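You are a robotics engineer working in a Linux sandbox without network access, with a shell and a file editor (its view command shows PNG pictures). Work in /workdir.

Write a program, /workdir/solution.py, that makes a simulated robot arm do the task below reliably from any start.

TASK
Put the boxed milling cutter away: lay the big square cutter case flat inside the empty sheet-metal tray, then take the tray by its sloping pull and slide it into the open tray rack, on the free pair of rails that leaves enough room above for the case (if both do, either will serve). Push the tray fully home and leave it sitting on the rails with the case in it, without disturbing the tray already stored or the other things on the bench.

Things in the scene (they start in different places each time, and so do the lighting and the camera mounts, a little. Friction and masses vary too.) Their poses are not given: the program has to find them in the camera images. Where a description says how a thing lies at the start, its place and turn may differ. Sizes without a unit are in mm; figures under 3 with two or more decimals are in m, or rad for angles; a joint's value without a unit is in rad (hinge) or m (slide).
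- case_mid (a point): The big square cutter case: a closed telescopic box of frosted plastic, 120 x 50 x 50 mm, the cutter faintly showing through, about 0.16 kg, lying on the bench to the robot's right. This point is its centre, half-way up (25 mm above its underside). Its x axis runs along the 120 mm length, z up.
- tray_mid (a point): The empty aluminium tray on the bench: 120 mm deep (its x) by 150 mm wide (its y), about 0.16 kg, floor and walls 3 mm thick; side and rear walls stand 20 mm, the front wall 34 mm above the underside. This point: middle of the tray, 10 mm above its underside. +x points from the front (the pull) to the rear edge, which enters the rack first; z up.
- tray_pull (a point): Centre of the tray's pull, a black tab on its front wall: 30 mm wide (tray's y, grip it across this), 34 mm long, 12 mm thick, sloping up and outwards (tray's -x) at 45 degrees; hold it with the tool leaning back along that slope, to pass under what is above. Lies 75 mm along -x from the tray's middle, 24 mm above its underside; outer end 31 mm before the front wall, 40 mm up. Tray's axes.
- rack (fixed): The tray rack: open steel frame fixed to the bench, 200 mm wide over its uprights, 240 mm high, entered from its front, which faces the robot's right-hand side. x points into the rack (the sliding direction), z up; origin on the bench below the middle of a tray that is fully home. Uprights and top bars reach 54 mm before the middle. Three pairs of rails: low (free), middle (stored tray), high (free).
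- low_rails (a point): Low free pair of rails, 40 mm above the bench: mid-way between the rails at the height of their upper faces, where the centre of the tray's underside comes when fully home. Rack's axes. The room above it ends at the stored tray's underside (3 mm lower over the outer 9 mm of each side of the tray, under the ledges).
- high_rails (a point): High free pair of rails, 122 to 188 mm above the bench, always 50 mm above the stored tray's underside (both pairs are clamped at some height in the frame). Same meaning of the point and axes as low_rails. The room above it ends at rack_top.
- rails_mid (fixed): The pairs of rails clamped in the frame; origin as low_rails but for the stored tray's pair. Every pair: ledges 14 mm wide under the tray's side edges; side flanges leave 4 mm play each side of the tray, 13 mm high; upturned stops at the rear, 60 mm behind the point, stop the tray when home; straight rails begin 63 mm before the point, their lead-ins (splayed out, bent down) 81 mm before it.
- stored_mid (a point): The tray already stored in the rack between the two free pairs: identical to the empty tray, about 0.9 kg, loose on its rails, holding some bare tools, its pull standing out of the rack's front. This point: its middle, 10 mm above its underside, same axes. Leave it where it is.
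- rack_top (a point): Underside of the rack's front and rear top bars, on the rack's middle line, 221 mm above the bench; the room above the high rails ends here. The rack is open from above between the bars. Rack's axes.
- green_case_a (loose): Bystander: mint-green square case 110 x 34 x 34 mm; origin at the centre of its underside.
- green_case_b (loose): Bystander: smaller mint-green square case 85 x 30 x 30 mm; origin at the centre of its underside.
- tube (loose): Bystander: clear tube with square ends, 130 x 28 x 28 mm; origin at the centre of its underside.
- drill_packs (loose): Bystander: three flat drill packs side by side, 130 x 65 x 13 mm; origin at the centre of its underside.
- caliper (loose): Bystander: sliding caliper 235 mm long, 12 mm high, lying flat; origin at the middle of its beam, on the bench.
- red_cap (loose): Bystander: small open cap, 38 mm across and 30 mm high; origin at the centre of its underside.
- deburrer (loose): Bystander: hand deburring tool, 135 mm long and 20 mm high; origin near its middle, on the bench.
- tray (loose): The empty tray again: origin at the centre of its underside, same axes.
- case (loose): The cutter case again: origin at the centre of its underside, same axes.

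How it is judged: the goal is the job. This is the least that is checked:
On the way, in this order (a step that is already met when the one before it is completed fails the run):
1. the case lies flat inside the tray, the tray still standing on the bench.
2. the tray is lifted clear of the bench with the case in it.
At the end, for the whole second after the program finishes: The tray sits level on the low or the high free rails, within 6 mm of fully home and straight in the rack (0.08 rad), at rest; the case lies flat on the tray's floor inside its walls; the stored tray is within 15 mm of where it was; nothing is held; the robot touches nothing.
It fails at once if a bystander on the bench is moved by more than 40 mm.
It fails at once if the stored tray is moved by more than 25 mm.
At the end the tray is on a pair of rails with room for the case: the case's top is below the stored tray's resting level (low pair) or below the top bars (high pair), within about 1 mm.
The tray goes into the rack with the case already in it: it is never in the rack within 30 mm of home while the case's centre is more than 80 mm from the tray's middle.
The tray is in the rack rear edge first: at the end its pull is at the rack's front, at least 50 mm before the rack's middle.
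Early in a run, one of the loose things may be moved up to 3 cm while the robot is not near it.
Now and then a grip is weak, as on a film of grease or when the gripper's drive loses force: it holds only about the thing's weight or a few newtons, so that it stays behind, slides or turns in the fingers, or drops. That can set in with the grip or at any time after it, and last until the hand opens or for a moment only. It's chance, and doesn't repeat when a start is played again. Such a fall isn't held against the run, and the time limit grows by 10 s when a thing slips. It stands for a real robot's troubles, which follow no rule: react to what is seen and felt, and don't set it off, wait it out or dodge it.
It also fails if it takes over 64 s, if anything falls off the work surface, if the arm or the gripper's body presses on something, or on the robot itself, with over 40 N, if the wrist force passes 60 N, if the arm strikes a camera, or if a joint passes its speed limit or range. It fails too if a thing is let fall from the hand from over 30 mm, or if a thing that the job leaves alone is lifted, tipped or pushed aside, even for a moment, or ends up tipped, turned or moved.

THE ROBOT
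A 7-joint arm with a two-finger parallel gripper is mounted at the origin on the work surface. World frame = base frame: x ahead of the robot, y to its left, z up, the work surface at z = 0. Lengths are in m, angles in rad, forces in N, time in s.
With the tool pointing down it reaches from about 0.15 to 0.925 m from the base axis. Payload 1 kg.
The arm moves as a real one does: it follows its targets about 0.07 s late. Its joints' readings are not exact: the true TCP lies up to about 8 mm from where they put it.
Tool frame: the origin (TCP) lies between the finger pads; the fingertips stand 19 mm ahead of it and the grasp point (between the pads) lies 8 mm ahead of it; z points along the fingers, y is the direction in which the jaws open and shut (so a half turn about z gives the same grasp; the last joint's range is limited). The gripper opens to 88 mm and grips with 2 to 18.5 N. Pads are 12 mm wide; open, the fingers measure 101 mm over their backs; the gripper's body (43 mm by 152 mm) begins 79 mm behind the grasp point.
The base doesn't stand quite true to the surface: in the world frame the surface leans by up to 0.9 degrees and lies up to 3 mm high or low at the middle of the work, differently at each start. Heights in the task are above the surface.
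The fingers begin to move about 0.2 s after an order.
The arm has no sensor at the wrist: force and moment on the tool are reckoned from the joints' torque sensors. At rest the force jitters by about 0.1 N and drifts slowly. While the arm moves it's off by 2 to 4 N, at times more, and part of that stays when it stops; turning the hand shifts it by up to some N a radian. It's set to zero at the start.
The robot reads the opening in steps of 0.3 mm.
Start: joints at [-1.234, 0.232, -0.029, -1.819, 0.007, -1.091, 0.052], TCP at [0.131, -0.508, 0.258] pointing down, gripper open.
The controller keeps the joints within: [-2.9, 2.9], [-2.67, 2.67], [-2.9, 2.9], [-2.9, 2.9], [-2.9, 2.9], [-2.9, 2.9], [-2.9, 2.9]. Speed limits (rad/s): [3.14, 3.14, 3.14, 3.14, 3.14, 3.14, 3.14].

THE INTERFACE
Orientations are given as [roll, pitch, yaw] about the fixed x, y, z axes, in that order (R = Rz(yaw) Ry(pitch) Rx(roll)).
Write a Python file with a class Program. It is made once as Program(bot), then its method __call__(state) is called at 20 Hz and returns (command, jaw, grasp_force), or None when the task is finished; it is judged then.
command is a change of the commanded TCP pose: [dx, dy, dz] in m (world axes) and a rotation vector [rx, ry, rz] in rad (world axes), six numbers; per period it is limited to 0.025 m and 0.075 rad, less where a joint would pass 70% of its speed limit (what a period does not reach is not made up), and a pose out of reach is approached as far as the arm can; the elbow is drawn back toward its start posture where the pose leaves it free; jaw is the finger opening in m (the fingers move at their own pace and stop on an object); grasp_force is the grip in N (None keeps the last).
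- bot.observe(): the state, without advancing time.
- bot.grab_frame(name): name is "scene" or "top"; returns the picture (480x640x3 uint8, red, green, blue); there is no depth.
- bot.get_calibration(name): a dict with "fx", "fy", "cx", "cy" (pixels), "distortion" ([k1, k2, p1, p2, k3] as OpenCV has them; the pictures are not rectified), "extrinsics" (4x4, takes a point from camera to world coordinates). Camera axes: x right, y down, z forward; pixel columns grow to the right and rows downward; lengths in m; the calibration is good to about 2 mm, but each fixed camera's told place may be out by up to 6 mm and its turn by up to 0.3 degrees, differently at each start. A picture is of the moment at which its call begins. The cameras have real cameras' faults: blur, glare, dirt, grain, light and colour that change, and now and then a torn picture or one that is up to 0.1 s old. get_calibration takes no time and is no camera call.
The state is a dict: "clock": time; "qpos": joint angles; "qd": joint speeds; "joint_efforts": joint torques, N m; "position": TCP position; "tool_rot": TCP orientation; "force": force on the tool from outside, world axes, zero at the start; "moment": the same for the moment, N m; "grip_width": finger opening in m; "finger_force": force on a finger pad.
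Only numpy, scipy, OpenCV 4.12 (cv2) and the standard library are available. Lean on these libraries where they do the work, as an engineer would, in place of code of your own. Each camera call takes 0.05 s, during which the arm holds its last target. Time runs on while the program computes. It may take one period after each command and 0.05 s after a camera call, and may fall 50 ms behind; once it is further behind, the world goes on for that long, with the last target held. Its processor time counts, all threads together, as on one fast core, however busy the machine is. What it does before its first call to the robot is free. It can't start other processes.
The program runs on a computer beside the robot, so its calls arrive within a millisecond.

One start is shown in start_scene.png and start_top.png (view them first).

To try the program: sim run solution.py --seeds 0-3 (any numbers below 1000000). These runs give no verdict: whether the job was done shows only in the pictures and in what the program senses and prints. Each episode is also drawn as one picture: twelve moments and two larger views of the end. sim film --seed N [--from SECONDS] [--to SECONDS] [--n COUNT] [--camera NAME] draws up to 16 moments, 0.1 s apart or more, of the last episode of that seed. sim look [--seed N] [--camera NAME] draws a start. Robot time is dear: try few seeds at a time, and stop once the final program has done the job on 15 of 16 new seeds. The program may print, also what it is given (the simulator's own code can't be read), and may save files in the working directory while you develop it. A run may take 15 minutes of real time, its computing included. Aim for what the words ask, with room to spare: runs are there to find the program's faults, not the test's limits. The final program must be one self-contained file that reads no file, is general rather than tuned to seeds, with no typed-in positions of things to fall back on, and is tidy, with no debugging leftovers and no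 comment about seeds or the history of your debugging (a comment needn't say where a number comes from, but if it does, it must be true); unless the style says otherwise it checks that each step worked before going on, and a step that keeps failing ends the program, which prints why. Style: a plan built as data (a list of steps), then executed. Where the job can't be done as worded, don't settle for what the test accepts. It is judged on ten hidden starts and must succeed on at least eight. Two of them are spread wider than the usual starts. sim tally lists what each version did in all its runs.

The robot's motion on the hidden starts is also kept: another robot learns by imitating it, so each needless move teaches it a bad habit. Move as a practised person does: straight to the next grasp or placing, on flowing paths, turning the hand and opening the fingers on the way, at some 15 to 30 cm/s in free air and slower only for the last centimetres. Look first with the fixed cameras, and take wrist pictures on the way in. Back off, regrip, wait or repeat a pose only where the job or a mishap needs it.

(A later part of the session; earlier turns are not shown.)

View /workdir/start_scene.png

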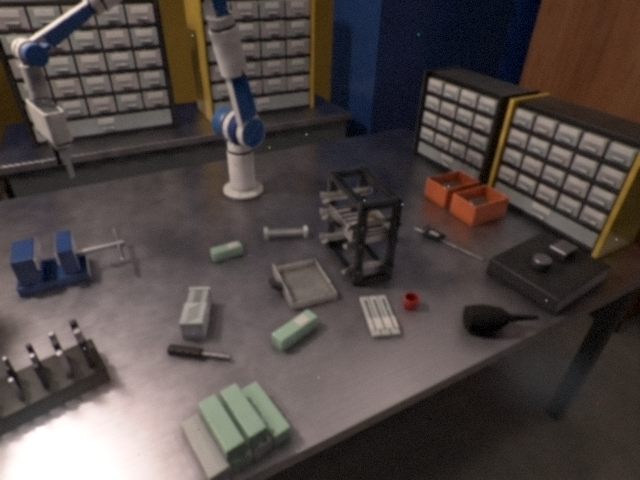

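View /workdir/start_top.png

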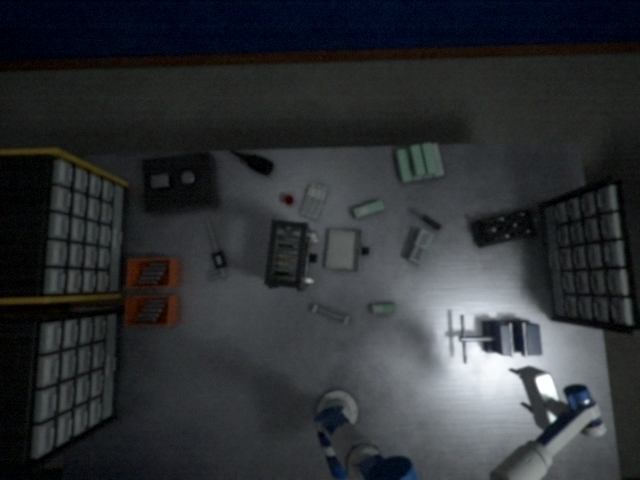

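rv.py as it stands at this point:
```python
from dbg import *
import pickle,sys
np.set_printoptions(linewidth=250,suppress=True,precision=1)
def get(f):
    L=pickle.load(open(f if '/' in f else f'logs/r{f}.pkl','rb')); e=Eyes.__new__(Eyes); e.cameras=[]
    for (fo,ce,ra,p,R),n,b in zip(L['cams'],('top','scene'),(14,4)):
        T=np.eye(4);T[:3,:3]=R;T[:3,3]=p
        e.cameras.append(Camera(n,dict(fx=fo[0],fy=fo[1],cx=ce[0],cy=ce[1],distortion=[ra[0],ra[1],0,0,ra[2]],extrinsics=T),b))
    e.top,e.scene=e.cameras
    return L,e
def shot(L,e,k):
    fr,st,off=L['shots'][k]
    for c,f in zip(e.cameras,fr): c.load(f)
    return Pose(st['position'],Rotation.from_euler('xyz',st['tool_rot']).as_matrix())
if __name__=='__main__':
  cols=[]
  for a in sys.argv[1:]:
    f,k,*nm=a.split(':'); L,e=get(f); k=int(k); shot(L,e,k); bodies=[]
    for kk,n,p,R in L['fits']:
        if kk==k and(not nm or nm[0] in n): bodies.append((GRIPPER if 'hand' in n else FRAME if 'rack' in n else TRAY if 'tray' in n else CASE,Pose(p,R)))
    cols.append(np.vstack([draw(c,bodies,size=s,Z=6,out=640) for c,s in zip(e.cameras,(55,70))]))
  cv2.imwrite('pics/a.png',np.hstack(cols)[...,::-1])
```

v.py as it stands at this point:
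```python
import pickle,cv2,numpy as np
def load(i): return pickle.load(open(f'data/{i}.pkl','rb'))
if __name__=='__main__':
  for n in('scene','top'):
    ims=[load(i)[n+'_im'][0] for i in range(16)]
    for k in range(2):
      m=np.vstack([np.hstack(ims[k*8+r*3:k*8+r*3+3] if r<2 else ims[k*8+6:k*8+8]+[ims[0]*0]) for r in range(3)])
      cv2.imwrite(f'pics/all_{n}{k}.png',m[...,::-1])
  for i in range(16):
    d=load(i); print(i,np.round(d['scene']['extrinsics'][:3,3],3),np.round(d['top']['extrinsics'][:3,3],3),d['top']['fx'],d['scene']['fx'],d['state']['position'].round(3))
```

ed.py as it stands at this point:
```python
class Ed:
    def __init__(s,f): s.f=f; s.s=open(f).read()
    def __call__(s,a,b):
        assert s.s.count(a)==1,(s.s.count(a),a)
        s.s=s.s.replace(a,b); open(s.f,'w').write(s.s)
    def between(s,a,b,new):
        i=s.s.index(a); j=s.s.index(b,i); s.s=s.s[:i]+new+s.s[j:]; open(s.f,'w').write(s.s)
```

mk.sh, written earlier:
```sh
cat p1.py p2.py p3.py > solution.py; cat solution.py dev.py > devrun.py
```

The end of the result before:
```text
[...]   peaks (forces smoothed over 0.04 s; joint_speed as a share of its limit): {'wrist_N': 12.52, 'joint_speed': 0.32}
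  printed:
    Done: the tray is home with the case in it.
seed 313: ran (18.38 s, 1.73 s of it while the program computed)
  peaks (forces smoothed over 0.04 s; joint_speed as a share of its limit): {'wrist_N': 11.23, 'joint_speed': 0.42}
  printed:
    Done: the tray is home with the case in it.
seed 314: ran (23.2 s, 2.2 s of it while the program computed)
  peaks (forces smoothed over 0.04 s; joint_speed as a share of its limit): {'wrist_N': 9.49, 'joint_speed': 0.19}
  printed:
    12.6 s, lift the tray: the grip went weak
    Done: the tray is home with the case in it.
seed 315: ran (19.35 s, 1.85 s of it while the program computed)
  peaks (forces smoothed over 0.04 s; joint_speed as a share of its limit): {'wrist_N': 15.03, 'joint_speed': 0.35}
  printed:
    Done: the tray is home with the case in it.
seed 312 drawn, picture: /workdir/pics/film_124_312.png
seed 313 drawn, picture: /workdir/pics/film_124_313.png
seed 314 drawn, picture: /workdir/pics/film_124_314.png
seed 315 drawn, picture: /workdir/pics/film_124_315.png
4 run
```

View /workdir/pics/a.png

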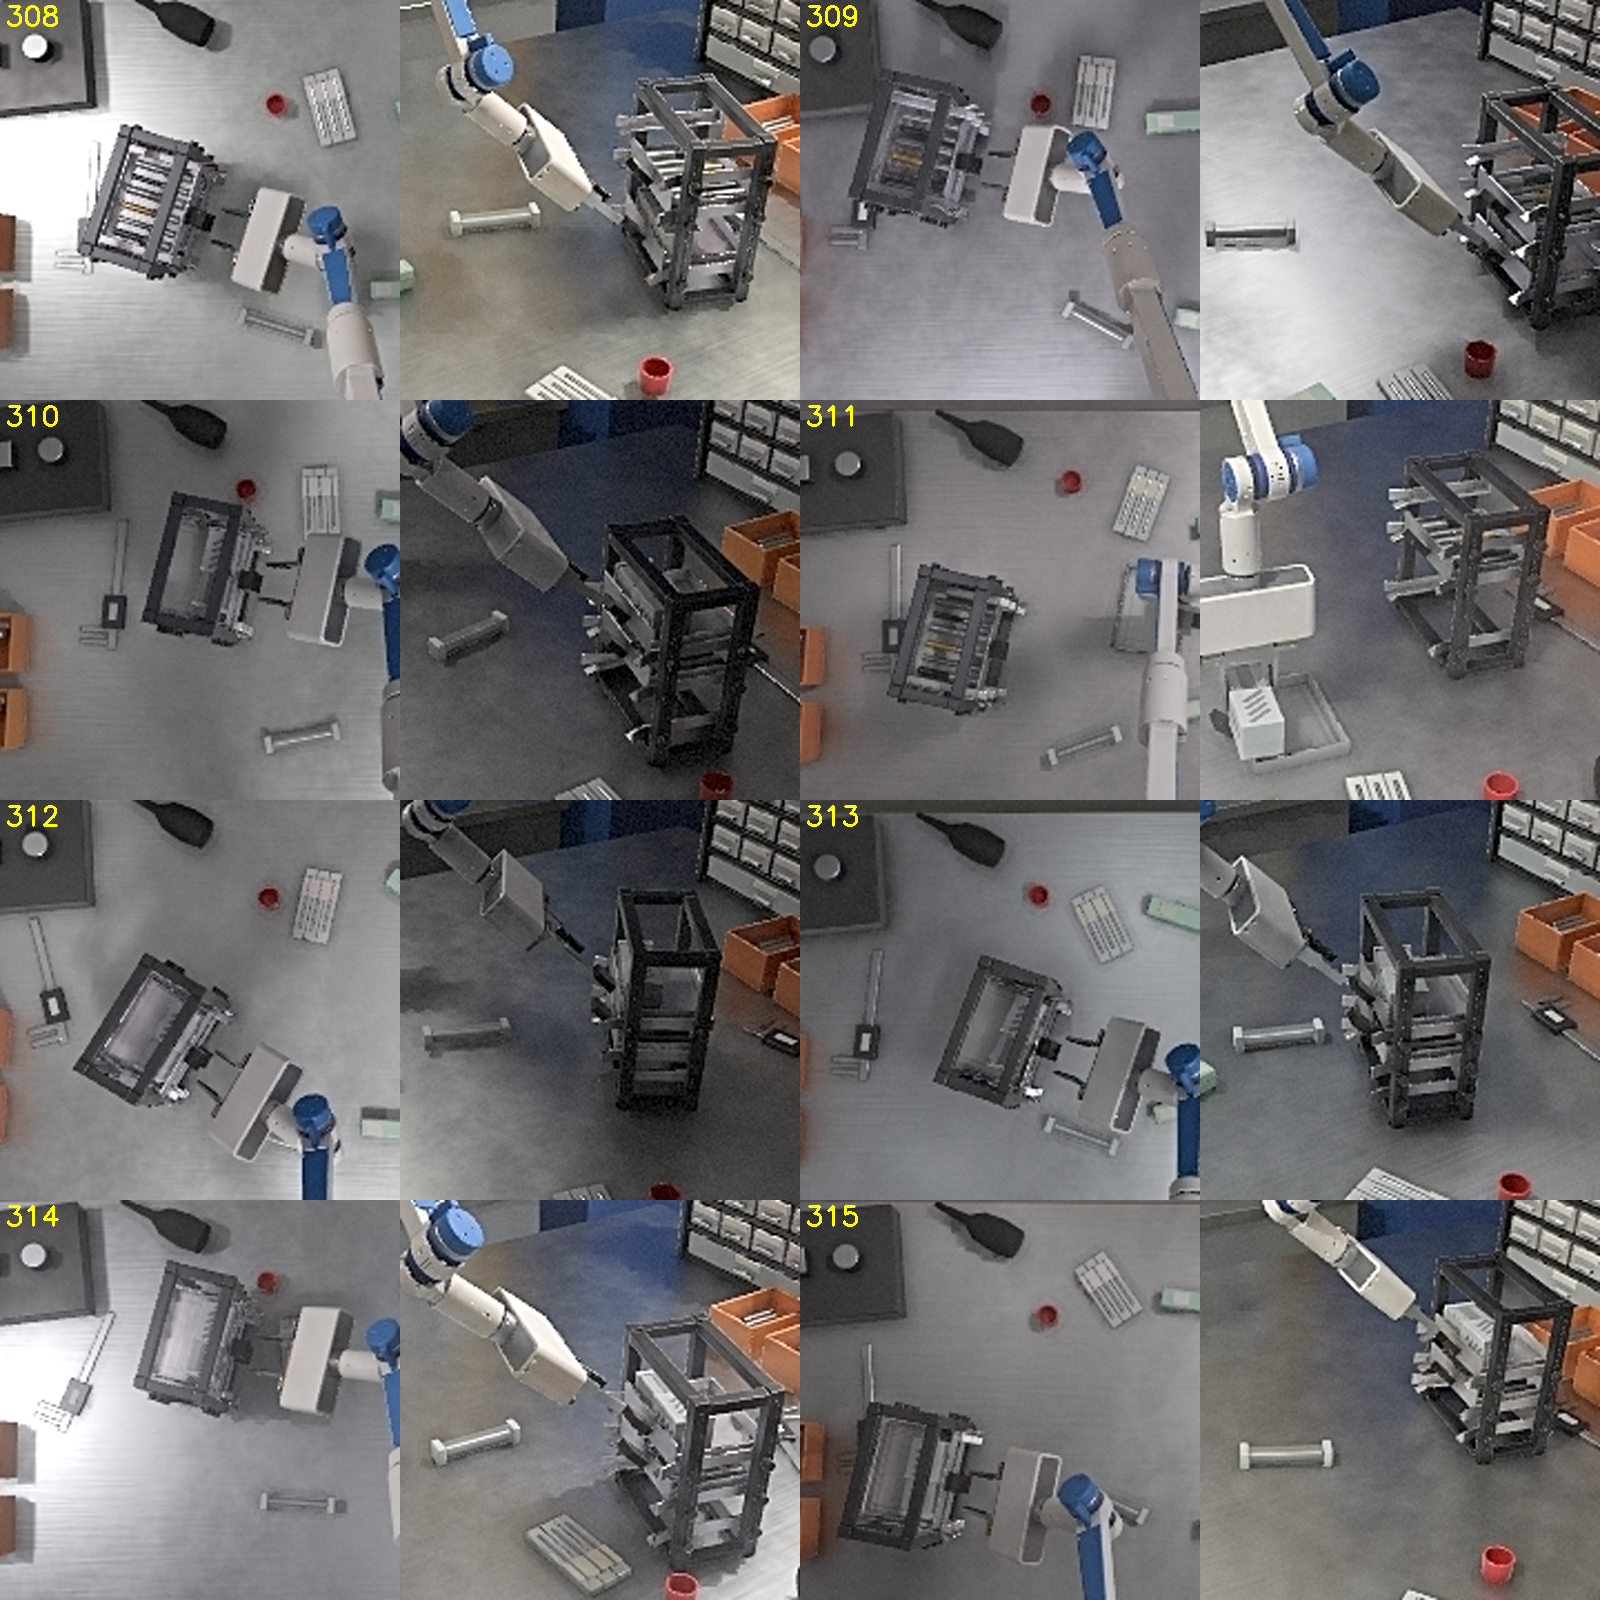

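```bash
cd /workdir && sim film --seed 311 --from 0 --to 11 --n 12 --camera scene; sim tally | tail -30
```

```text
picture: /workdir/pics/part_8_311.png
versions 1-18: 88 runs
version 19, ff.py: 1 runs, on seeds 120; peak wrist force 16 N, highest fall 10 mm, largest shift of a thing to be left alone 0 mm
version 20, fw1.py: 1 runs, on seeds 117; peak wrist force 20 N, highest fall 0 mm, largest shift of a thing to be left alone 0 mm
version 21, fw-1.py: 1 runs, on seeds 118; peak wrist force 20 N, highest fall 0 mm, largest shift of a thing to be left alone 0 mm
version 22, devrun.py: 4 runs, on seeds 121-124; peak wrist force 16 N, highest fall 2 mm, largest shift of a thing to be left alone 154 mm
version 23, g1.py: 2 runs, on seeds 122-123; peak wrist force 10 N, highest fall 0 mm, largest shift of a thing to be left alone 0 mm
version 24, devrun.py: 4 runs, on seeds 123,125-127; peak wrist force 17 N, highest fall 0 mm, largest shift of a thing to be left alone 0 mm
version 25, fa.py: 1 runs, on seeds 127; peak wrist force 16 N, highest fall 12 mm, largest shift of a thing to be left alone 12 mm
version 26, fb.py: 1 runs, on seeds 111; peak wrist force 18 N, highest fall 31 mm, largest shift of a thing to be left alone 0 mm
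version 27, fc.py: 1 runs, on seeds 121; peak wrist force 14 N, highest fall 101 mm, largest shift of a thing to be left alone 29 mm
version 28, fb.py: 2 runs, on seeds 121,126; peak wrist force 13 N, highest fall 51 mm, largest shift of a thing to be left alone 27 mm
version 29, fb.py: 2 runs, on seeds 119,126; peak wrist force 16 N, highest fall 0 mm, largest shift of a thing to be left alone 0 mm
version 30, solution.py as it stands: 16 runs, on seeds 300-315; peak wrist force 34 N, highest fall 1 mm, largest shift of a thing to be left alone 0 mm
```

View /workdir/pics/part_8_311.png

```bash
cd /workdir && sim tally --help 2>&1 | head; sim film --seed 123 --help 2>&1 | head -3; ls pics | grep -E "_(122|123)\."
```

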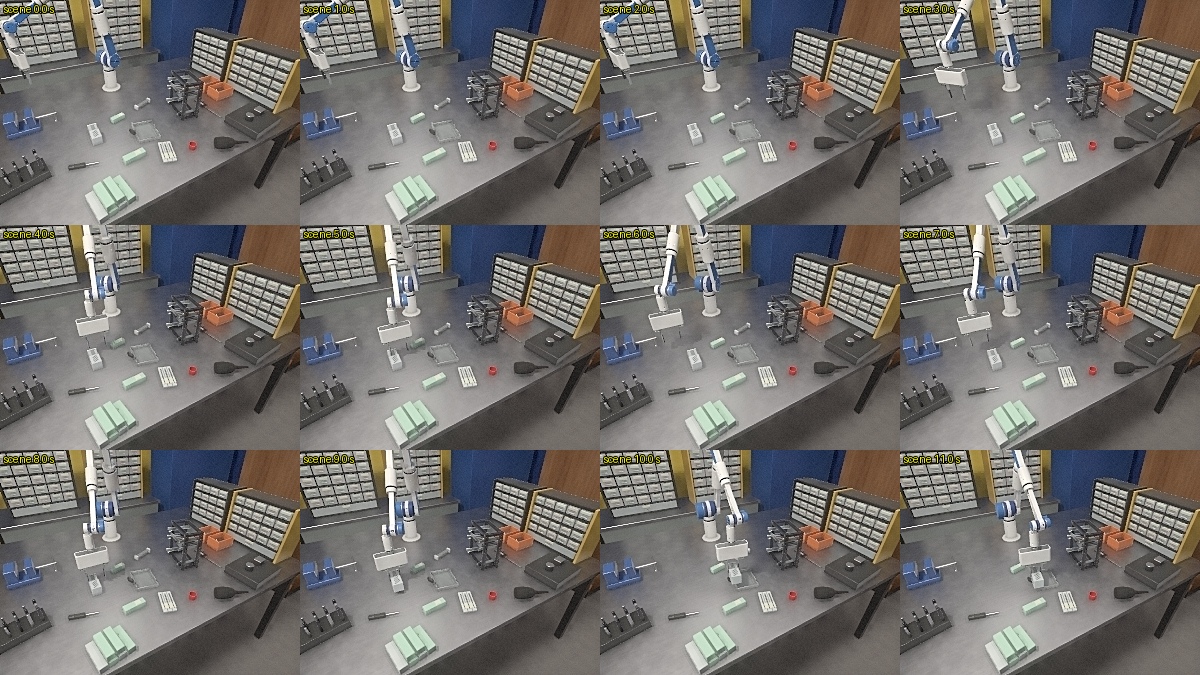

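```text
usage: sim tally [-h] [program]

positional arguments:
  program

options:
  -h, --help  show this help message and exit
usage: sim film [-h] [--seed SEED] [--from START] [--to STOP] [--n N]
                [--camera CAMERA]

film_101_123.png
film_95_122.png
film_95_123.png
film_97_122.png
film_97_123.png
```

```bash
cd /workdir && cp solution.py sol_v30.py; sim run devrun.py --seeds 311
```

View /workdir/pics/film_95_123.png

```text
seed 311: ran (22.66 s, 2.41 s of it while the program computed)
  peaks (forces smoothed over 0.04 s; joint_speed as a share of its limit): {'wrist_N': 32.72, 'joint_speed': 0.23}
  printed:
       0.2 find_rack [429.9 590.1   0. ] 1.57 q0.37 h 119
       0.2 find_tray [599.7 -19.2  -4.5] 1.33 q0.67 
       0.2 find_case [ 471.7 -240.2   -5.6] -0.06 q0.68 
       0.2 refit [ 1.1 -0.7  0.2] -0.02 q0.67 pitch -0.000
       0.2 refit [3.1 1.5 1.8] -0.01 q0.73 pitch -0.000
       4.3 find_hand [-14.7   9.9   1.2] 0.00 q0.39 
       4.3 track [0. 0. 0.] -0.00 q1.24 
    4.7 s, grip the case: the hand ran into something
    4.8 s, look again: the hand ran into something
       6.3 find_tray [578.5 -19.8  -4.5] 1.35 q0.70 
       6.3 find_case [ 482.8 -240.8   -0.8] -0.07 q0.73 
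       7.7 find_hand [-11.   31.2   2.3] 0.00 q0.69 
       7.7 track [0. 0. 0.] -0.00 q0.89 
       8.4 track [0. 0. 0.] -0.00 q1.34 
       10.3 find_hand [-12.7  37.5   2.4] 0.00 q0.65 
       10.3 fit_held_case [1.  0.  1.6] -0.00 q0.56 pitch -0.019
       10.3 track [0. 0. 0.] -0.00 q0.98 
    10.8 s, lay the case in the tray: the hand ran into something
    10.9 s, look again: the hand ran into something
       12.4 find_tray [582.6 -20.1  -3.3] 1.33 q0.67 
       13.8 find_hand [-11.7  37.3   2.4] 0.00 q0.63 
       13.8 fit_held_case [1.  0.  2.5] 0.00 q0.55 pitch -0.020
       13.8 track [0. 0. 0.] 0.00 q1.05 
    14.3 s, lay the case in the tray: the case caught on the tray's wall
       15.8 find_tray [582.2 -21.4  -4.7] 1.34 q0.70 
       17.2 find_hand [-11.9  37.2   2.4] 0.00 q0.61 
       17.2 fit_held_case [1.3 0.  3. ] 0.00 q0.56 pitch -0.027
       17.2 track [0. 0. 0.] 0.00 q0.97 
    17.7 s, lay the case in the tray: the hand ran into something
    17.9 s, look again: the hand ran into something
       19.4 find_tray [582.4 -19.9  -3.5] 1.34 q0.66 
       20.8 find_hand [-11.4  37.1   2.4] 0.00 q0.62 
       20.8 fit_held_case [0.8 0.  3.2] -0.00 q0.53 pitch -0.017
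       20.8 track [0. 0. 0.] 0.00 q1.03 
    21.3 s, lay the case in the tray: the case caught on the tray's wall
    21.4 s, look again: the hand ran into something
    Gave up: 'lay the case in the tray' keeps failing (the case caught on the tray's wall).
       logs/r2236109.pkl
seed 311 drawn, picture: /workdir/pics/film_125_311.png
1 run
```

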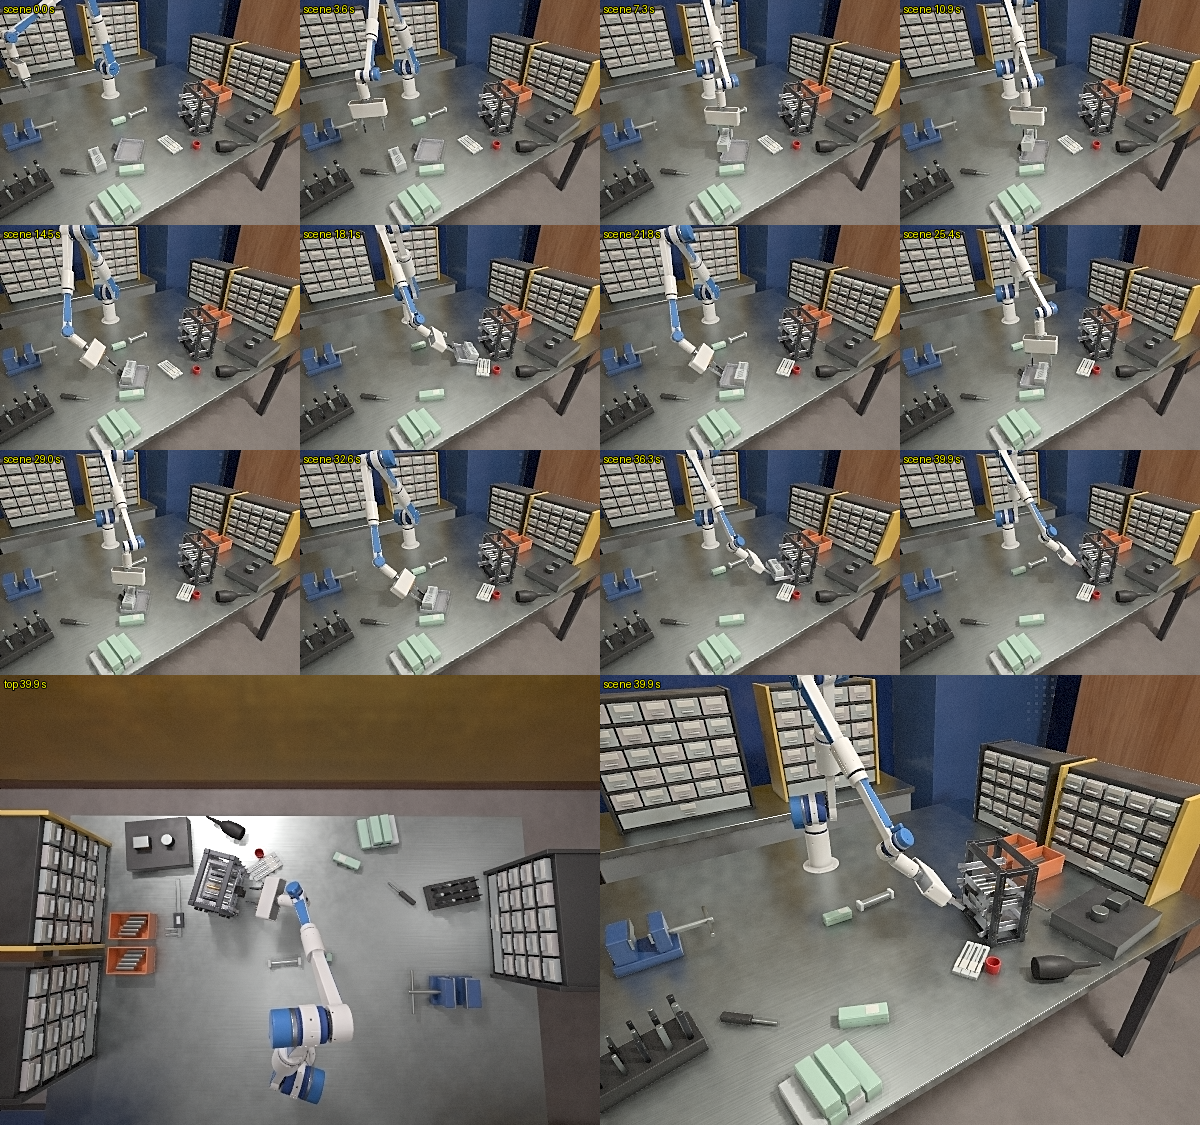

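```bash
cd /workdir && ls *.py | tr '\n' ' '; cat probe.py; cat t21.py; ls data | wc -l; ls data | tail -3
```

```text
dbg.py dev.py devrun.py e1.py e2.py e3.py e4.py e5.py e6.py e7.py e8.py e9.py ed.py ends.py exp.py exp_body.py fa.py fb.py fc.py fd.py fe.py ff.py fw-1.py fw1.py g1.py lg.py mkf.py p1.py p2.py p3.py probe.py rv.py sol_v30.py solution.py sp.py t1.py t10.py t11.py t12.py t13.py t14.py t15.py t16.py t17.py t18.py t19.py t2.py t20.py t21.py t22.py t23.py t24.py t25.py t26.py t27.py t3.py t4.py t5.py t6.py t7.py t8.py t9.py v.py vis.py z.py z2.py import numpy as np, cv2, pickle,time
class Program:
    def __init__(s,bot):
        s.bot=bot
        d={}
        for n in ('scene','top'):
            d[n]=bot.get_calibration(n)
            d[n+'_im']=[bot.grab_frame(n) for _ in range(5)]
        d['state']=bot.observe()
        import os
        os.makedirs('data',exist_ok=True)
        pickle.dump(d,open('data/%d.pkl'%len(os.listdir('data')),'wb'))
    def __call__(s,st): return None
from rv import *
from v import load
import glob,time
from multiprocessing import Pool
def job(i):
    if isinstance(i,int):
        d=load(i); e=Eyes(B(d))
        for c in e.cameras: c.load(np.mean(d[c.name+'_im'][:2],0))
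    else:
        L,e=get(i); shot(L,e,0); e.cameras[1].told_centre=np.array([320.5,239.9])
    t=time.process_time();r,h=e.find_rack(); o=rack_bodies((*r.pose.p,r.pose.yaw,h)); T=e.find_tray(o); C=e.find_case(o+[(TRAY,T.pose)],((.16,.88),(-.62,.05))); t=time.process_time()-t
    sl=[fit(e.cameras,standing(s),[*F.pose.p,F.pose.yaw],[.003,.003,.003,.02],(2,.01)).slide[0] for s,F in((TRAY,T),(CASE,C))]
    return str(i)[-11:],r.pose.p[:2]*1e3,'%.2f h%.0f'%(r.pose.yaw,h*1e3),e.cameras[1].centre-e.cameras[1].told_centre,T.pose.p*1e3,'%.2f'%T.pose.yaw,C.pose.p*1e3,np.array(sl),'q %.2f %.2f %.2f t%.2f'%(r.quality,T.quality,C.quality,t)
if __name__=='__main__':
  with Pool(4) as P:
    for r in P.imap(job,list(range(56))+sorted(glob.glob('logs/r199*.pkl'))): print(*r)
56
7.pkl
8.pkl
9.pkl
```

```bash
cd /workdir && export OMP_NUM_THREADS=1 OPENBLAS_NUM_THREADS=1; sed -i "s/range(5)/range(2)/; s#'data/%d.pkl'%len(os.listdir('data'))#'data/n%d.pkl'%(time.time()*1e6%1e10)#" probe.py; sim run probe.py --seeds 311 | head -1; sim run probe.py --seeds 400-439 | grep -c ran; i=56; for f in $(ls data/n*); do mv $f data/$i.pkl; i=$((i+1)); done; ls data | wc -l
cat > t28.py <<'E'
from rv import *
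from v import load
from multiprocessing import Pool
def job(i):
    d=load(i); e=Eyes(B(d))
    for c in e.cameras: c.load(np.mean(d[c.name+'_im'][:2],0))
    frame=lambda p:[(FRAME,Pose.flat(p[0],p[1],0,p[2]))]
    st=outline_candidates(e.cameras,[(0.054,0.1),(0.036,0.084)],0.236,np.radians(np.arange(25,156,5)),12)
    fs=[fit(e.cameras,frame,s,(0.007,0.007,0.04),(3,3),passes=1) for s in st]
    r,h=e.find_rack()
    return i,'q%.2f'%r.quality,r.pose.p[:2]*1e3,' '.join('%s%d/%.2f'%('*' if np.linalg.norm(f.params[:2]-r.pose.p[:2])<.03 else '',f.score,f.quality) for f in fs), (np.array([f.params for f in fs])*1e3).round().tolist() if r.quality<.6 else ''
with Pool(4) as P:
    for r in P.imap(job,range(97)): print(*r)
E
python3 t28.py
```

```text
seed 311: ran (1.5 s)
40
97
0 q0.85 [493.1 314.1] *2328/0.77 *2120/0.71 *1658/0.56 *2146/0.72 *1845/0.62 *1514/0.50 *2152/0.72 1446/0.49 1254/0.42 1448/0.49 857/0.28 1263/0.42 
1 q0.79 [536.4 296. ] *2017/0.66 *1869/0.63 943/0.28 *1911/0.62 *1638/0.54 1053/0.35 1246/0.40 984/0.29 *1841/0.60 927/0.27 901/0.27 *1595/0.53 
2 q0.77 [480.7 317.5] *2040/0.66 *1999/0.64 *2022/0.65 1007/0.33 *1770/0.56 1244/0.39 *1873/0.61 954/0.32 1013/0.33 *1957/0.64 1238/0.41 842/0.28 
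3 q0.90 [588.  303.5] *2465/0.79 *2401/0.77 *2194/0.72 *2246/0.72 1573/0.50 *1894/0.61 1548/0.50 1098/0.32 *1968/0.62 1733/0.56 1390/0.43 1114/0.33 
4 q0.83 [453.1 282.3] *2046/0.70 *1990/0.68 1200/0.36 1156/0.34 1501/0.52 *1954/0.67 1011/0.29 *1823/0.62 1130/0.33 1275/0.38 1497/0.51 878/0.29 
5 q1.01 [454.8 219.3] *2508/0.85 *2399/0.82 *2286/0.78 1678/0.57 *2387/0.81 *2262/0.77 1269/0.42 1704/0.59 *1772/0.61 1101/0.32 831/0.23 1076/0.37 
6 q1.07 [558.4 160.1] *2690/0.88 *2560/0.84 *2547/0.82 1715/0.54 *2373/0.78 *2112/0.70 *2046/0.66 1064/0.31 1718/0.56 882/0.25 1024/0.33 1044/0.30 
7 q0.75 [475.6 345.9] *2131/0.69 *1958/0.66 *2060/0.69 *1890/0.62 *1532/0.51 964/0.28 1534/0.53 936/0.27 770/0.25 1097/0.36 *1616/0.55 *1867/0.62 
8 q0.73 [666.4 197.9] *1858/0.58 1085/0.32 1073/0.35 *1670/0.52 *1765/0.54 1112/0.32 1078/0.31 *1852/0.58 601/0.17 556/0.15 1054/0.33 644/0.22 
9 q0.83 [563.3 279.5] *2401/0.77 *2277/0.74 *2359/0.75 *2276/0.73 *1655/0.54 1202/0.39 1690/0.54 *1589/0.52 954/0.28 889/0.26 *1731/0.55 *1503/0.48 
10 q0.84 [580.8 211.2] *2475/0.80 *2444/0.79 *2306/0.74 *2369/0.77 *2366/0.76 1621/0.52 *2091/0.68 *1869/0.60 1033/0.30 1785/0.58 950/0.31 1077/0.32 
11 q0.82 [431.3 286.6] *1961/0.68 *1771/0.60 1101/0.32 *1730/0.60 *1239/0.42 1189/0.39 1066/0.35 1084/0.31 1079/0.36 *1806/0.63 1126/0.33 1004/0.33 
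12 q1.03 [434.5 181.7] *2320/0.78 1765/0.59 *2212/0.76 1659/0.56 1154/0.34 1187/0.35 1404/0.47 1014/0.34 *2062/0.71 1362/0.47 1118/0.32 1638/0.56 
13 q0.90 [557.1 241.5] *2349/0.76 *2216/0.71 1206/0.36 *2295/0.75 *1999/0.65 1205/0.35 *1959/0.63 *2146/0.69 *1693/0.56 925/0.31 1161/0.34 1308/0.43 
14 q0.83 [489.1 204.2] *1928/0.65 *1790/0.60 *1861/0.62 1018/0.30 *1700/0.57 968/0.29 1306/0.44 755/0.22 816/0.27 1244/0.44 1027/0.30 943/0.34 
15 q0.91 [562.4 147.7] *2269/0.75 *2153/0.70 *2065/0.68 *2095/0.70 1388/0.44 1079/0.31 *1956/0.63 1094/0.32 1112/0.37 503/0.17 780/0.23 *1532/0.51 
16 q0.70 [657.6 166.9] 1010/0.29 *1689/0.53 997/0.29 1067/0.31 *1589/0.50 1072/0.31 853/0.25 717/0.20 *1607/0.50 688/0.22 816/0.23 930/0.27 
17 q0.79 [665.8 212. ] *2059/0.65 *1995/0.62 *1633/0.52 951/0.32 1022/0.30 897/0.30 1103/0.32 1008/0.30 970/0.29 948/0.32 746/0.23 *1915/0.60 
18 q0.91 [464.  138.7] *2293/0.78 *2217/0.75 1652/0.55 *2137/0.73 984/0.29 921/0.30 884/0.27 562/0.19 451/0.15 769/0.25 557/0.19 *2114/0.71 
19 q0.99 [594.8 169.7] *2395/0.78 *2313/0.77 *2123/0.68 *2076/0.67 1023/0.30 1656/0.55 1073/0.35 1037/0.31 *1804/0.59 1015/0.30 1144/0.38 1437/0.46 
20 q0.81 [507.1 203.4] *2018/0.67 1334/0.38 1209/0.35 1246/0.40 1192/0.35 1213/0.34 *1871/0.61 741/0.22 1246/0.40 1234/0.35 924/0.26 *1717/0.56 
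21 q0.75 [501.1 323.1] 1031/0.31 *1780/0.60 1008/0.34 1016/0.30 1147/0.39 972/0.33 1048/0.31 684/0.20 970/0.29 971/0.33 *1679/0.57 *1685/0.57 
22 q0.66 [590.3 288. ] *1689/0.54 1028/0.31 *1560/0.50 *1600/0.52 1023/0.30 *1573/0.51 859/0.28 1009/0.32 1075/0.34 1019/0.32 588/0.20 1103/0.37 
23 q0.95 [664.7 266.6] *2514/0.80 *2383/0.74 1241/0.36 *2435/0.75 *2406/0.76 *1768/0.55 1495/0.46 1106/0.37 1152/0.33 *1726/0.51 1353/0.42 *1533/0.47 
24 q0.89 [520.1 158.2] *2335/0.77 *2273/0.74 1324/0.44 *2230/0.74 *2189/0.72 1699/0.54 *2032/0.67 1152/0.37 1070/0.32 804/0.26 765/0.26 1430/0.46 
25 q0.71 [637.4 102.1] *1674/0.53 1091/0.31 *1619/0.50 1059/0.35 *1306/0.41 1079/0.31 1101/0.31 863/0.26 688/0.20 800/0.26 803/0.26 1288/0.41 
26 q0.94 [575.1 325.8] *2519/0.82 *2356/0.75 *2437/0.80 1254/0.37 1327/0.39 1283/0.42 1322/0.39 1678/0.52 *2004/0.65 1359/0.40 1260/0.37 1019/0.33 
27 q0.82 [477.4 316.2] *2106/0.70 1049/0.31 *1656/0.57 *1998/0.67 966/0.32 1201/0.39 999/0.29 793/0.22 1036/0.30 811/0.27 996/0.29 897/0.26 
28 q0.89 [475.4 229.2] *2038/0.67 1105/0.32 *1942/0.65 *1917/0.65 716/0.22 951/0.27 1043/0.31 1438/0.47 1007/0.33 1168/0.34 1115/0.32 817/0.27 
29 q0.87 [596.6 340.1] *2653/0.82 1188/0.35 *2482/0.77 1158/0.38 1206/0.35 *2157/0.69 1637/0.51 1308/0.43 *1981/0.62 1174/0.38 1144/0.33 1070/0.36 
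30 q0.99 [490.6 198.3] *2404/0.79 *2215/0.71 *2252/0.75 1252/0.36 1021/0.33 *2217/0.73 1427/0.45 919/0.30 1206/0.35 *1915/0.64 1205/0.35 872/0.25 
31 q0.91 [630.4 154.5] *2270/0.72 *1936/0.63 *2065/0.66 *2093/0.68 1693/0.56 *1343/0.43 1110/0.33 1059/0.31 947/0.32 *1792/0.56 *2028/0.64 *1264/0.41 
32 q0.83 [509.2 241.6] *1941/0.66 1033/0.34 *1884/0.63 1005/0.29 984/0.29 939/0.31 *1824/0.62 952/0.31 981/0.32 1263/0.41 *1637/0.56 931/0.27 
33 q0.77 [464.1 219.2] *2053/0.69 *1840/0.62 *1864/0.62 1295/0.43 *1923/0.65 *1636/0.54 901/0.26 1263/0.42 *1396/0.46 1175/0.38 *1703/0.56 1449/0.48 
34 q0.95 [513.8 120.4] *2141/0.72 *2087/0.70 *1960/0.67 1582/0.52 1115/0.32 1311/0.43 *1964/0.67 1352/0.46 1110/0.32 753/0.22 *1792/0.60 1535/0.50 
35 q0.77 [561.8 244.7] *1727/0.56 *1731/0.55 1015/0.30 *1613/0.53 978/0.29 873/0.29 1006/0.30 1146/0.36 *1615/0.52 524/0.15 1068/0.31 1020/0.30 
36 q0.90 [636.4 139.3] *2400/0.76 *2291/0.71 *2103/0.67 1169/0.34 *1527/0.47 1215/0.35 1199/0.35 1186/0.39 1590/0.50 *1196/0.37 *2169/0.67 1236/0.36 
37 q0.99 [501.4 189.7] *2364/0.78 *2233/0.74 *2311/0.77 1261/0.36 1632/0.54 *2200/0.74 1273/0.37 *1665/0.56 1129/0.37 1344/0.39 *1741/0.58 1155/0.38 
38 q0.73 [562.8 321. ] *1904/0.62 1005/0.30 *1677/0.55 1001/0.29 *1782/0.58 *1643/0.53 881/0.29 *1490/0.49 979/0.29 958/0.28 986/0.29 *1517/0.49 
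39 q0.86 [651.1 164.2] *2468/0.76 *2291/0.72 1312/0.39 *2320/0.72 1253/0.37 *2107/0.66 1263/0.37 1102/0.36 1305/0.38 1249/0.36 947/0.31 1408/0.43 
40 q0.68 [568.7 226.7] *1785/0.58 *1593/0.50 *1743/0.56 934/0.27 1044/0.30 1278/0.41 *1425/0.46 671/0.23 1151/0.36 *1536/0.48 927/0.26 1085/0.35 
41 q0.69 [523.1 130.6] 963/0.31 *1447/0.48 945/0.27 975/0.32 970/0.31 940/0.27 884/0.29 838/0.24 822/0.24 426/0.15 601/0.20 914/0.30 
42 q0.71 [541.3 270. ] *1839/0.61 986/0.29 *1776/0.58 *1708/0.57 967/0.29 962/0.28 1010/0.33 *1540/0.50 892/0.29 754/0.24 807/0.26 800/0.26 
43 q0.85 [569.7 306.5] *2366/0.76 *2255/0.71 1242/0.36 1190/0.35 *2127/0.69 *2323/0.75 1215/0.35 1599/0.51 1229/0.36 1207/0.39 *1907/0.60 *1821/0.59 
44 q0.67 [520.6 279.7] *1952/0.64 907/0.27 *1685/0.56 *1870/0.61 695/0.24 947/0.28 *1826/0.61 920/0.31 694/0.23 679/0.20 912/0.27 571/0.17 
45 q0.85 [532.8 168.7] *2020/0.66 *1973/0.64 1173/0.35 1217/0.36 1470/0.47 876/0.29 921/0.27 603/0.20 1236/0.39 *1853/0.62 706/0.24 663/0.22 
46 q0.92 [495.2 226.1] *2406/0.79 *2265/0.73 1056/0.31 1081/0.36 *1972/0.67 *2200/0.73 1088/0.36 1049/0.35 997/0.30 *1924/0.64 872/0.26 896/0.28 
47 q0.79 [615.2 210.5] *1929/0.62 911/0.26 1082/0.32 *1844/0.59 1152/0.38 *1600/0.52 *1804/0.58 1111/0.33 1027/0.35 *1399/0.44 631/0.20 1114/0.32 
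48 q0.77 [552.5 351.8] *2312/0.73 *1894/0.58 *2206/0.70 *1927/0.60 *1688/0.54 1063/0.31 *1630/0.52 742/0.24 1067/0.35 838/0.29 1192/0.37 *1584/0.48 
49 q0.79 [590.7 214.4] *2059/0.65 *1831/0.59 1019/0.30 *1645/0.52 938/0.31 *1886/0.62 927/0.27 *1365/0.44 946/0.27 964/0.32 883/0.29 814/0.25 
50 q0.99 [644.5 285.2] *2719/0.83 *2653/0.80 1108/0.32 1201/0.39 *2479/0.76 *2184/0.67 1159/0.33 1149/0.33 *1695/0.52 *1483/0.44 1110/0.36 1193/0.39 
51 q0.81 [408.1 355.5] *1850/0.64 *1796/0.62 981/0.29 *1785/0.61 901/0.26 *1829/0.63 624/0.20 457/0.15 398/0.15 822/0.27 460/0.15 760/0.21 
52 q0.89 [545.5 191. ] *2275/0.74 *2115/0.68 *1969/0.64 963/0.32 *1803/0.58 985/0.29 *1915/0.61 871/0.28 1037/0.34 962/0.28 998/0.29 814/0.27 
53 q0.80 [502.4 128.8] *1946/0.66 1122/0.33 *1857/0.62 1127/0.33 731/0.20 *1791/0.62 1127/0.37 701/0.20 1244/0.41 1103/0.32 1056/0.31 1013/0.29 
54 q0.77 [475.2 228.4] *1871/0.64 *1574/0.53 *1717/0.58 1231/0.41 *1723/0.59 939/0.32 516/0.18 932/0.30 497/0.17 945/0.31 747/0.23 603/0.17 
55 q0.67 [446.1 374.1] *1851/0.63 *1623/0.55 *1693/0.57 798/0.24 560/0.18 584/0.20 551/0.18 *1749/0.60 589/0.20 *1545/0.52 859/0.29 616/0.21 
56 q0.72 [518.7 294.6] 996/0.29 1026/0.30 1119/0.37 *1754/0.58 1017/0.30 829/0.28 884/0.29 *1589/0.51 *1534/0.51 1116/0.32 797/0.23 944/0.31 
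57 q0.91 [578.6 225.8] *2431/0.76 1073/0.31 *2174/0.69 *2231/0.71 1075/0.31 *1878/0.60 *2290/0.74 1111/0.36 1061/0.31 670/0.20 *2129/0.67 741/0.22 
58 q0.92 [640.3 278.8] *2449/0.79 *2410/0.76 *2300/0.73 *2189/0.69 1059/0.31 *1828/0.58 1134/0.37 1279/0.40 1569/0.50 *1405/0.45 1116/0.32 *1520/0.47 
59 q0.82 [479.3 318.9] 1166/0.33 *2147/0.69 1147/0.38 1252/0.40 1103/0.36 1042/0.34 *1907/0.61 758/0.22 1186/0.34 1144/0.33 1092/0.35 1017/0.34 
60 q0.89 [434.3 189.8] *2276/0.76 *1772/0.59 1483/0.50 *2181/0.73 *2036/0.69 1014/0.34 655/0.21 *1668/0.56 756/0.20 1010/0.33 687/0.24 724/0.24 
61 q0.62 [600.8 231.9] *1704/0.53 *1653/0.50 *1566/0.49 899/0.26 963/0.27 1031/0.31 952/0.31 *1581/0.49 917/0.27 *1319/0.41 919/0.28 902/0.29 
62 q0.82 [575.2 330.2] *2480/0.78 *2457/0.74 *2021/0.63 1745/0.54 *2331/0.74 1790/0.54 1352/0.42 *1465/0.47 936/0.27 *2316/0.73 1135/0.34 1023/0.32 
63 q0.87 [524.2 193.8] *2288/0.74 *2065/0.67 1157/0.34 *2206/0.73 1153/0.33 1335/0.42 *2038/0.66 1536/0.51 886/0.25 *1916/0.61 840/0.28 783/0.23 
64 q0.86 [648.3 168.2] *2304/0.74 *2197/0.70 1216/0.35 *1810/0.58 1551/0.49 *1904/0.60 1238/0.36 *1640/0.52 1227/0.40 1239/0.36 *2231/0.70 1096/0.32 
65 q0.81 [451.7 270.5] *2007/0.69 *1873/0.63 1124/0.33 *1959/0.67 1187/0.35 *1963/0.66 995/0.33 1313/0.42 1053/0.31 1147/0.33 *1415/0.49 *1445/0.50 
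66 q0.85 [533.8 212.7] *2374/0.78 *2209/0.73 *2190/0.71 *2186/0.72 *1979/0.64 *1852/0.62 1420/0.45 1017/0.30 1193/0.40 *1669/0.55 1010/0.30 990/0.29 
67 q0.74 [582.9 319.4] *2231/0.71 1003/0.29 *2160/0.68 *1967/0.63 *1684/0.53 969/0.28 929/0.27 858/0.28 *2154/0.67 979/0.29 465/0.16 925/0.30 
68 q0.81 [511.  297.3] *2353/0.76 *2375/0.73 *1882/0.60 *2109/0.66 *2122/0.70 1586/0.50 905/0.26 1132/0.37 879/0.29 669/0.23 1484/0.47 1206/0.39 
69 q0.90 [478.2 248.4] *2236/0.77 *2105/0.71 *2095/0.73 1439/0.48 1077/0.31 1138/0.38 *1895/0.64 1150/0.33 *1791/0.62 *1598/0.54 1175/0.35 1596/0.56 
70 q0.83 [458.1 336.7] *2089/0.70 *1820/0.61 *1563/0.53 1052/0.30 *1917/0.64 *1824/0.61 892/0.25 1021/0.29 *1558/0.52 1447/0.49 686/0.22 1220/0.40 
71 q0.81 [554.6 127.4] *1959/0.66 *1885/0.64 *1868/0.62 1155/0.34 1122/0.34 1328/0.45 1048/0.35 733/0.24 676/0.22 *1812/0.61 1172/0.40 864/0.26 
72 q0.73 [550.8 268.3] *1906/0.62 1062/0.31 *1861/0.60 *1696/0.56 1001/0.29 1168/0.36 1011/0.30 *1702/0.56 *1759/0.58 1059/0.31 872/0.29 667/0.20 
73 q0.90 [525.7 276.5] *2282/0.75 1215/0.36 *2157/0.70 *2066/0.68 *2101/0.68 1225/0.36 1287/0.41 865/0.25 732/0.24 929/0.30 *1818/0.59 1063/0.35 
74 q0.92 [521.5 224.8] *2159/0.72 *1900/0.62 1123/0.32 *2076/0.69 1119/0.36 *1874/0.62 1423/0.46 1121/0.32 1146/0.37 815/0.23 1155/0.33 707/0.22 
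75 q0.85 [515.5 335.6] *2212/0.74 *2152/0.71 *1943/0.64 *2077/0.71 1407/0.46 919/0.27 *1929/0.64 1068/0.35 909/0.32 772/0.28 *2087/0.69 1160/0.39 
76 q0.82 [590.9 233.3] *2005/0.63 *1918/0.61 1029/0.30 *1945/0.60 891/0.29 *1648/0.52 789/0.23 878/0.27 990/0.33 1064/0.34 *1822/0.57 908/0.30 
77 q0.91 [637.2 255.8] *2628/0.80 *2509/0.78 1274/0.37 1683/0.53 1276/0.36 1045/0.34 *2205/0.69 *2000/0.61 1786/0.55 697/0.24 1169/0.33 979/0.31 
78 q0.90 [487.5 172.3] *2089/0.70 *1996/0.67 937/0.27 1449/0.48 *1941/0.66 *1700/0.58 864/0.29 1429/0.47 679/0.22 894/0.26 822/0.28 827/0.27 
79 q0.87 [464.8 165.6] *1883/0.64 *1756/0.59 986/0.29 *1671/0.56 992/0.29 989/0.32 1007/0.29 919/0.30 1023/0.30 784/0.26 1120/0.38 814/0.27 
80 q0.76 [455.9 227.3] *1801/0.61 1162/0.35 1188/0.35 *1705/0.58 761/0.25 1022/0.34 597/0.20 386/0.11 1119/0.33 *1519/0.52 764/0.23 1052/0.31 
81 q0.85 [496.9 209.9] *2309/0.77 *2191/0.73 *1973/0.66 *2211/0.74 *2171/0.73 *1985/0.66 *1426/0.48 *1535/0.51 1569/0.51 *1859/0.63 823/0.27 1138/0.37 
82 q0.67 [462.3 274.7] *1675/0.57 967/0.28 885/0.26 1058/0.31 580/0.23 *1646/0.56 651/0.23 699/0.20 563/0.19 966/0.32 763/0.25 784/0.23 
83 q0.89 [594.  230.2] *2567/0.81 *2314/0.76 *2428/0.79 *1852/0.59 *1604/0.53 1412/0.46 1177/0.34 *2021/0.64 972/0.31 1561/0.51 961/0.30 1177/0.35 
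84 q0.76 [445.6 245. ] *1732/0.58 1061/0.31 979/0.32 1021/0.30 974/0.32 *1700/0.58 1009/0.29 962/0.32 1115/0.37 882/0.31 849/0.28 892/0.26 
85 q0.80 [556.6 290. ] *2345/0.74 *2272/0.70 *2061/0.66 *2096/0.65 *2231/0.72 1424/0.45 *1640/0.53 887/0.26 *2034/0.63 1149/0.37 934/0.30 1303/0.41 
86 q0.80 [641.4  83.2] *2300/0.72 *2048/0.64 1056/0.35 *1975/0.64 1564/0.48 999/0.29 *2246/0.71 1033/0.34 *2192/0.71 512/0.16 991/0.29 1029/0.34 
87 q0.67 [593.4 290.5] *1971/0.63 1162/0.35 *1902/0.59 1138/0.34 1143/0.34 *1873/0.61 1264/0.41 1068/0.36 *1830/0.59 1162/0.34 829/0.28 1017/0.31 
88 q0.94 [619.2 299.7] *2596/0.80 *2556/0.80 1059/0.30 1731/0.54 1732/0.53 1199/0.39 *2150/0.65 1066/0.31 *1547/0.49 836/0.26 1089/0.35 1174/0.35 
89 q0.78 [514.  357.9] *2210/0.73 *2034/0.67 *2119/0.70 *2028/0.69 1033/0.30 *1472/0.48 1201/0.39 1008/0.30 1377/0.45 1008/0.29 1012/0.30 *1527/0.52 
90 q0.68 [567.4 246.1] *1589/0.52 992/0.29 1032/0.33 *1558/0.50 *1492/0.48 926/0.30 920/0.26 857/0.28 869/0.25 822/0.27 574/0.22 843/0.28 
91 q0.93 [438.3 158. ] *1921/0.65 1115/0.33 1026/0.34 1109/0.32 *1847/0.63 *1815/0.61 1044/0.35 1291/0.44 *1802/0.61 1143/0.33 871/0.29 1066/0.31 
92 q0.76 [663.5 111.7] *2010/0.63 1168/0.34 1188/0.35 *1719/0.52 1121/0.37 *1663/0.52 1181/0.34 *1663/0.53 793/0.23 1176/0.34 1125/0.33 *1797/0.56 
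93 q0.76 [492.7 315.8] *2066/0.65 1065/0.30 *1935/0.62 959/0.31 738/0.21 984/0.32 884/0.29 1088/0.31 1117/0.35 1073/0.31 *1921/0.60 1093/0.31 
94 q0.70 [635.4 344.1] *1927/0.59 1193/0.35 *1888/0.58 1163/0.34 905/0.30 1018/0.34 712/0.25 682/0.24 1114/0.32 857/0.25 1021/0.32 *1601/0.49 
95 q0.76 [507.3 241.8] *1721/0.57 966/0.28 *1657/0.56 *1625/0.53 1018/0.29 890/0.29 929/0.27 *1519/0.51 990/0.29 998/0.29 1178/0.39 738/0.21 
96 q0.81 [563.6 276. ] *2415/0.79 *1849/0.60 *2381/0.76 *2172/0.72 *2273/0.73 *1806/0.58 *1575/0.51 *1559/0.52 1252/0.42 *2209/0.72 *2023/0.65 1052/0.35
```

```bash
cd /workdir && export OMP_NUM_THREADS=1 OPENBLAS_NUM_THREADS=1; python3 - <<'E'
from ed import Ed
R=Ed('p1.py'); R("np.radians(np.arange(25, 156, 5)), 5)","np.radians(np.arange(25, 156, 5)), 16)")
R=Ed('p3.py'); R("rack.quality > 0.33","rack.quality > 0.48")
R("""        self.usual_force = self.usual_force + (self.force - self.usual_force) * (1.0 if blow > COLLISION else 0.05)
        require(blow <= COLLISION, "the hand ran into something")
""","""        self.usual_force = self.usual_force + 0.05 * (self.force - self.usual_force)
        was_pressing, self.pressing = self.pressing, blow > COLLISION * (0.5 if self.pressing else 1.0)
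        require(was_pressing or not self.pressing, "the hand ran into something")
""")
R("        self.usual_force = self.force\n","        self.usual_force, self.pressing = self.force, False\n")
E
sh mk.sh
cat > t29.py <<'E'
from rv import *
from v import load
import time
from multiprocessing import Pool
def rank(st,p): 
    d=[np.hypot(s[0]-p[0],s[1]-p[1])<.02 for s in st]; return d.index(True) if any(d) else 99
def job(a):
    i,k=a; d=load(i); e=Eyes(B(d))
    for c in e.cameras: c.load(np.mean(d[c.name+'_im'][:2],0) if k else d[c.name+'_im'][1])
    t=time.process_time();r,h=e.find_rack(); o=rack_bodies((*r.pose.p,r.pose.yaw,h)); T=e.find_tray(o); A=((.16,.88),(-.62,.05)); C=e.find_case(o+[(TRAY,T.pose)],A); t=time.process_time()-t
    rt=rank(outline_candidates(e.cameras,[(0.059,0.074)],.016,np.radians(np.arange(0,180,6)),8),T.pose.p)
    rc=rank(outline_candidates(e.cameras,[(0.06,0.024)],.05,np.radians(np.arange(-90,90,6)),12,A),C.pose.p)
    return np.r_[i,r.pose.p[:2]*1e3,h*1e3,T.pose.p*1e3,C.pose.p*1e3,r.quality*100,T.quality*100,C.quality*100,rt,rc,t*100]
with Pool(4) as P: R=np.array(P.map(job,[(i,k) for i in range(97) for k in (1,0)])).reshape(97,2,-1)
print('min',R[:,0].min(0),R[:,1].min(0),'max',R[:,0].max(0),R[:,1].max(0),sep='\n')
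for r in R:
    if np.abs(r[0,1:10]-r[1,1:10]).max()>4 or r[:,10:13].min()<58 or r[:,13].max()>0 or r[:,14].max()>2: print(r.round())
E
python3 t29.py
```

```text
min
[   0.   408.1   83.2   73.7  415.8 -234.5   -9.6  338.8 -453.5  -15.8   61.9   57.    60.9    0.     0.   142.8]
[   0.   408.1   83.2   73.6  415.1 -233.4   -9.9  338.7 -453.7  -15.7   54.    54.2   55.7    0.     0.   147.4]
max
[  96.   666.4  374.1  137.3  675.5   52.8    9.5  729.8 -135.7    8.9  106.9  104.8  106.1    0.     1.   200.5]
[  96.   666.4  374.   137.2  675.5   52.6    9.2  729.8 -111.1    6.   102.5  102.7  103.     0.     5.   201.6]
[[   5.  455.  219.  101.  483. -138.    3.  374. -300.    2.  101.   91.   61.    0.    0.  175.]
 [   5.  455.  219.  101.  483. -138.    3.  374. -301.    2.   96.   88.   56.    0.    0.  174.]]
[[  22.  590.  288.   98.  510. -135.    1.  375. -381.    3.   66.   57.   82.    0.    0.  159.]
 [  22.  590.  288.   98.  510. -136.   -5.  375. -381.    3.   62.   54.   74.    0.    0.  165.]]
[[  44.  521.  280.  136.  463.  -89.    6.  439. -290.    4.   67.   57.   86.    0.    0.  176.]
 [  44.  520.  280.  135.  461.  -90.   -0.  439. -291.    3.   63.   54.   81.    0.    0.  195.]]
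[[  48.  553.  352.  124.  514. -203.    2.  339. -363.    4.   77.   65.   78.    0.    0.  169.]
 [  48.  553.  352.  123.  515. -203.    1.  339. -363.    3.   73.   57.   70.    0.    0.  170.]]
[[  61.  601.  232.  128.  630.  -17.   -2.  526. -253.   -1.   62.   79.   88.    0.    0.  173.]
 [  61.  601.  232.  127.  622.  -13.   -2.  526. -253.   -2.   54.   73.   78.    0.    0.  180.]]
[[  67.  583.  319.  123.  471.  -38.   -5.  344. -270.   -3.   74.   65.   66.    0.    0.  180.]
 [  67.  583.  319.  122.  472.  -37.   -6.  344. -271.   -4.   67.   56.   61.    0.    0.  173.]]
[[  75.  515.  336.   82.  519.  -66.    7.  441. -353.    9.   85.  100.   75.    0.    0.  172.]
 [  75.  515.  336.   82.  519.  -66.    7.  702. -111.    2.   81.  100.   66.    0.    5.  175.]]
[[  84.  446.  245.  109.  551. -138.   -0.  508. -435.    4.   76.   81.   66.    0.    0.  179.]
 [  84.  446.  245.  109.  552. -138.   -0.  508. -435.    3.   70.   76.   58.    0.    0.  160.]]
[[  94.  635.  344.   95.  486.  -79.    2.  563. -211.   -3.   70.   60.   79.    0.    0.  186.]
 [  94.  636.  344.   95.  486.  -79.    3.  563. -212.   -3.   62.   56.   68.    0.    0.  193.]]
```

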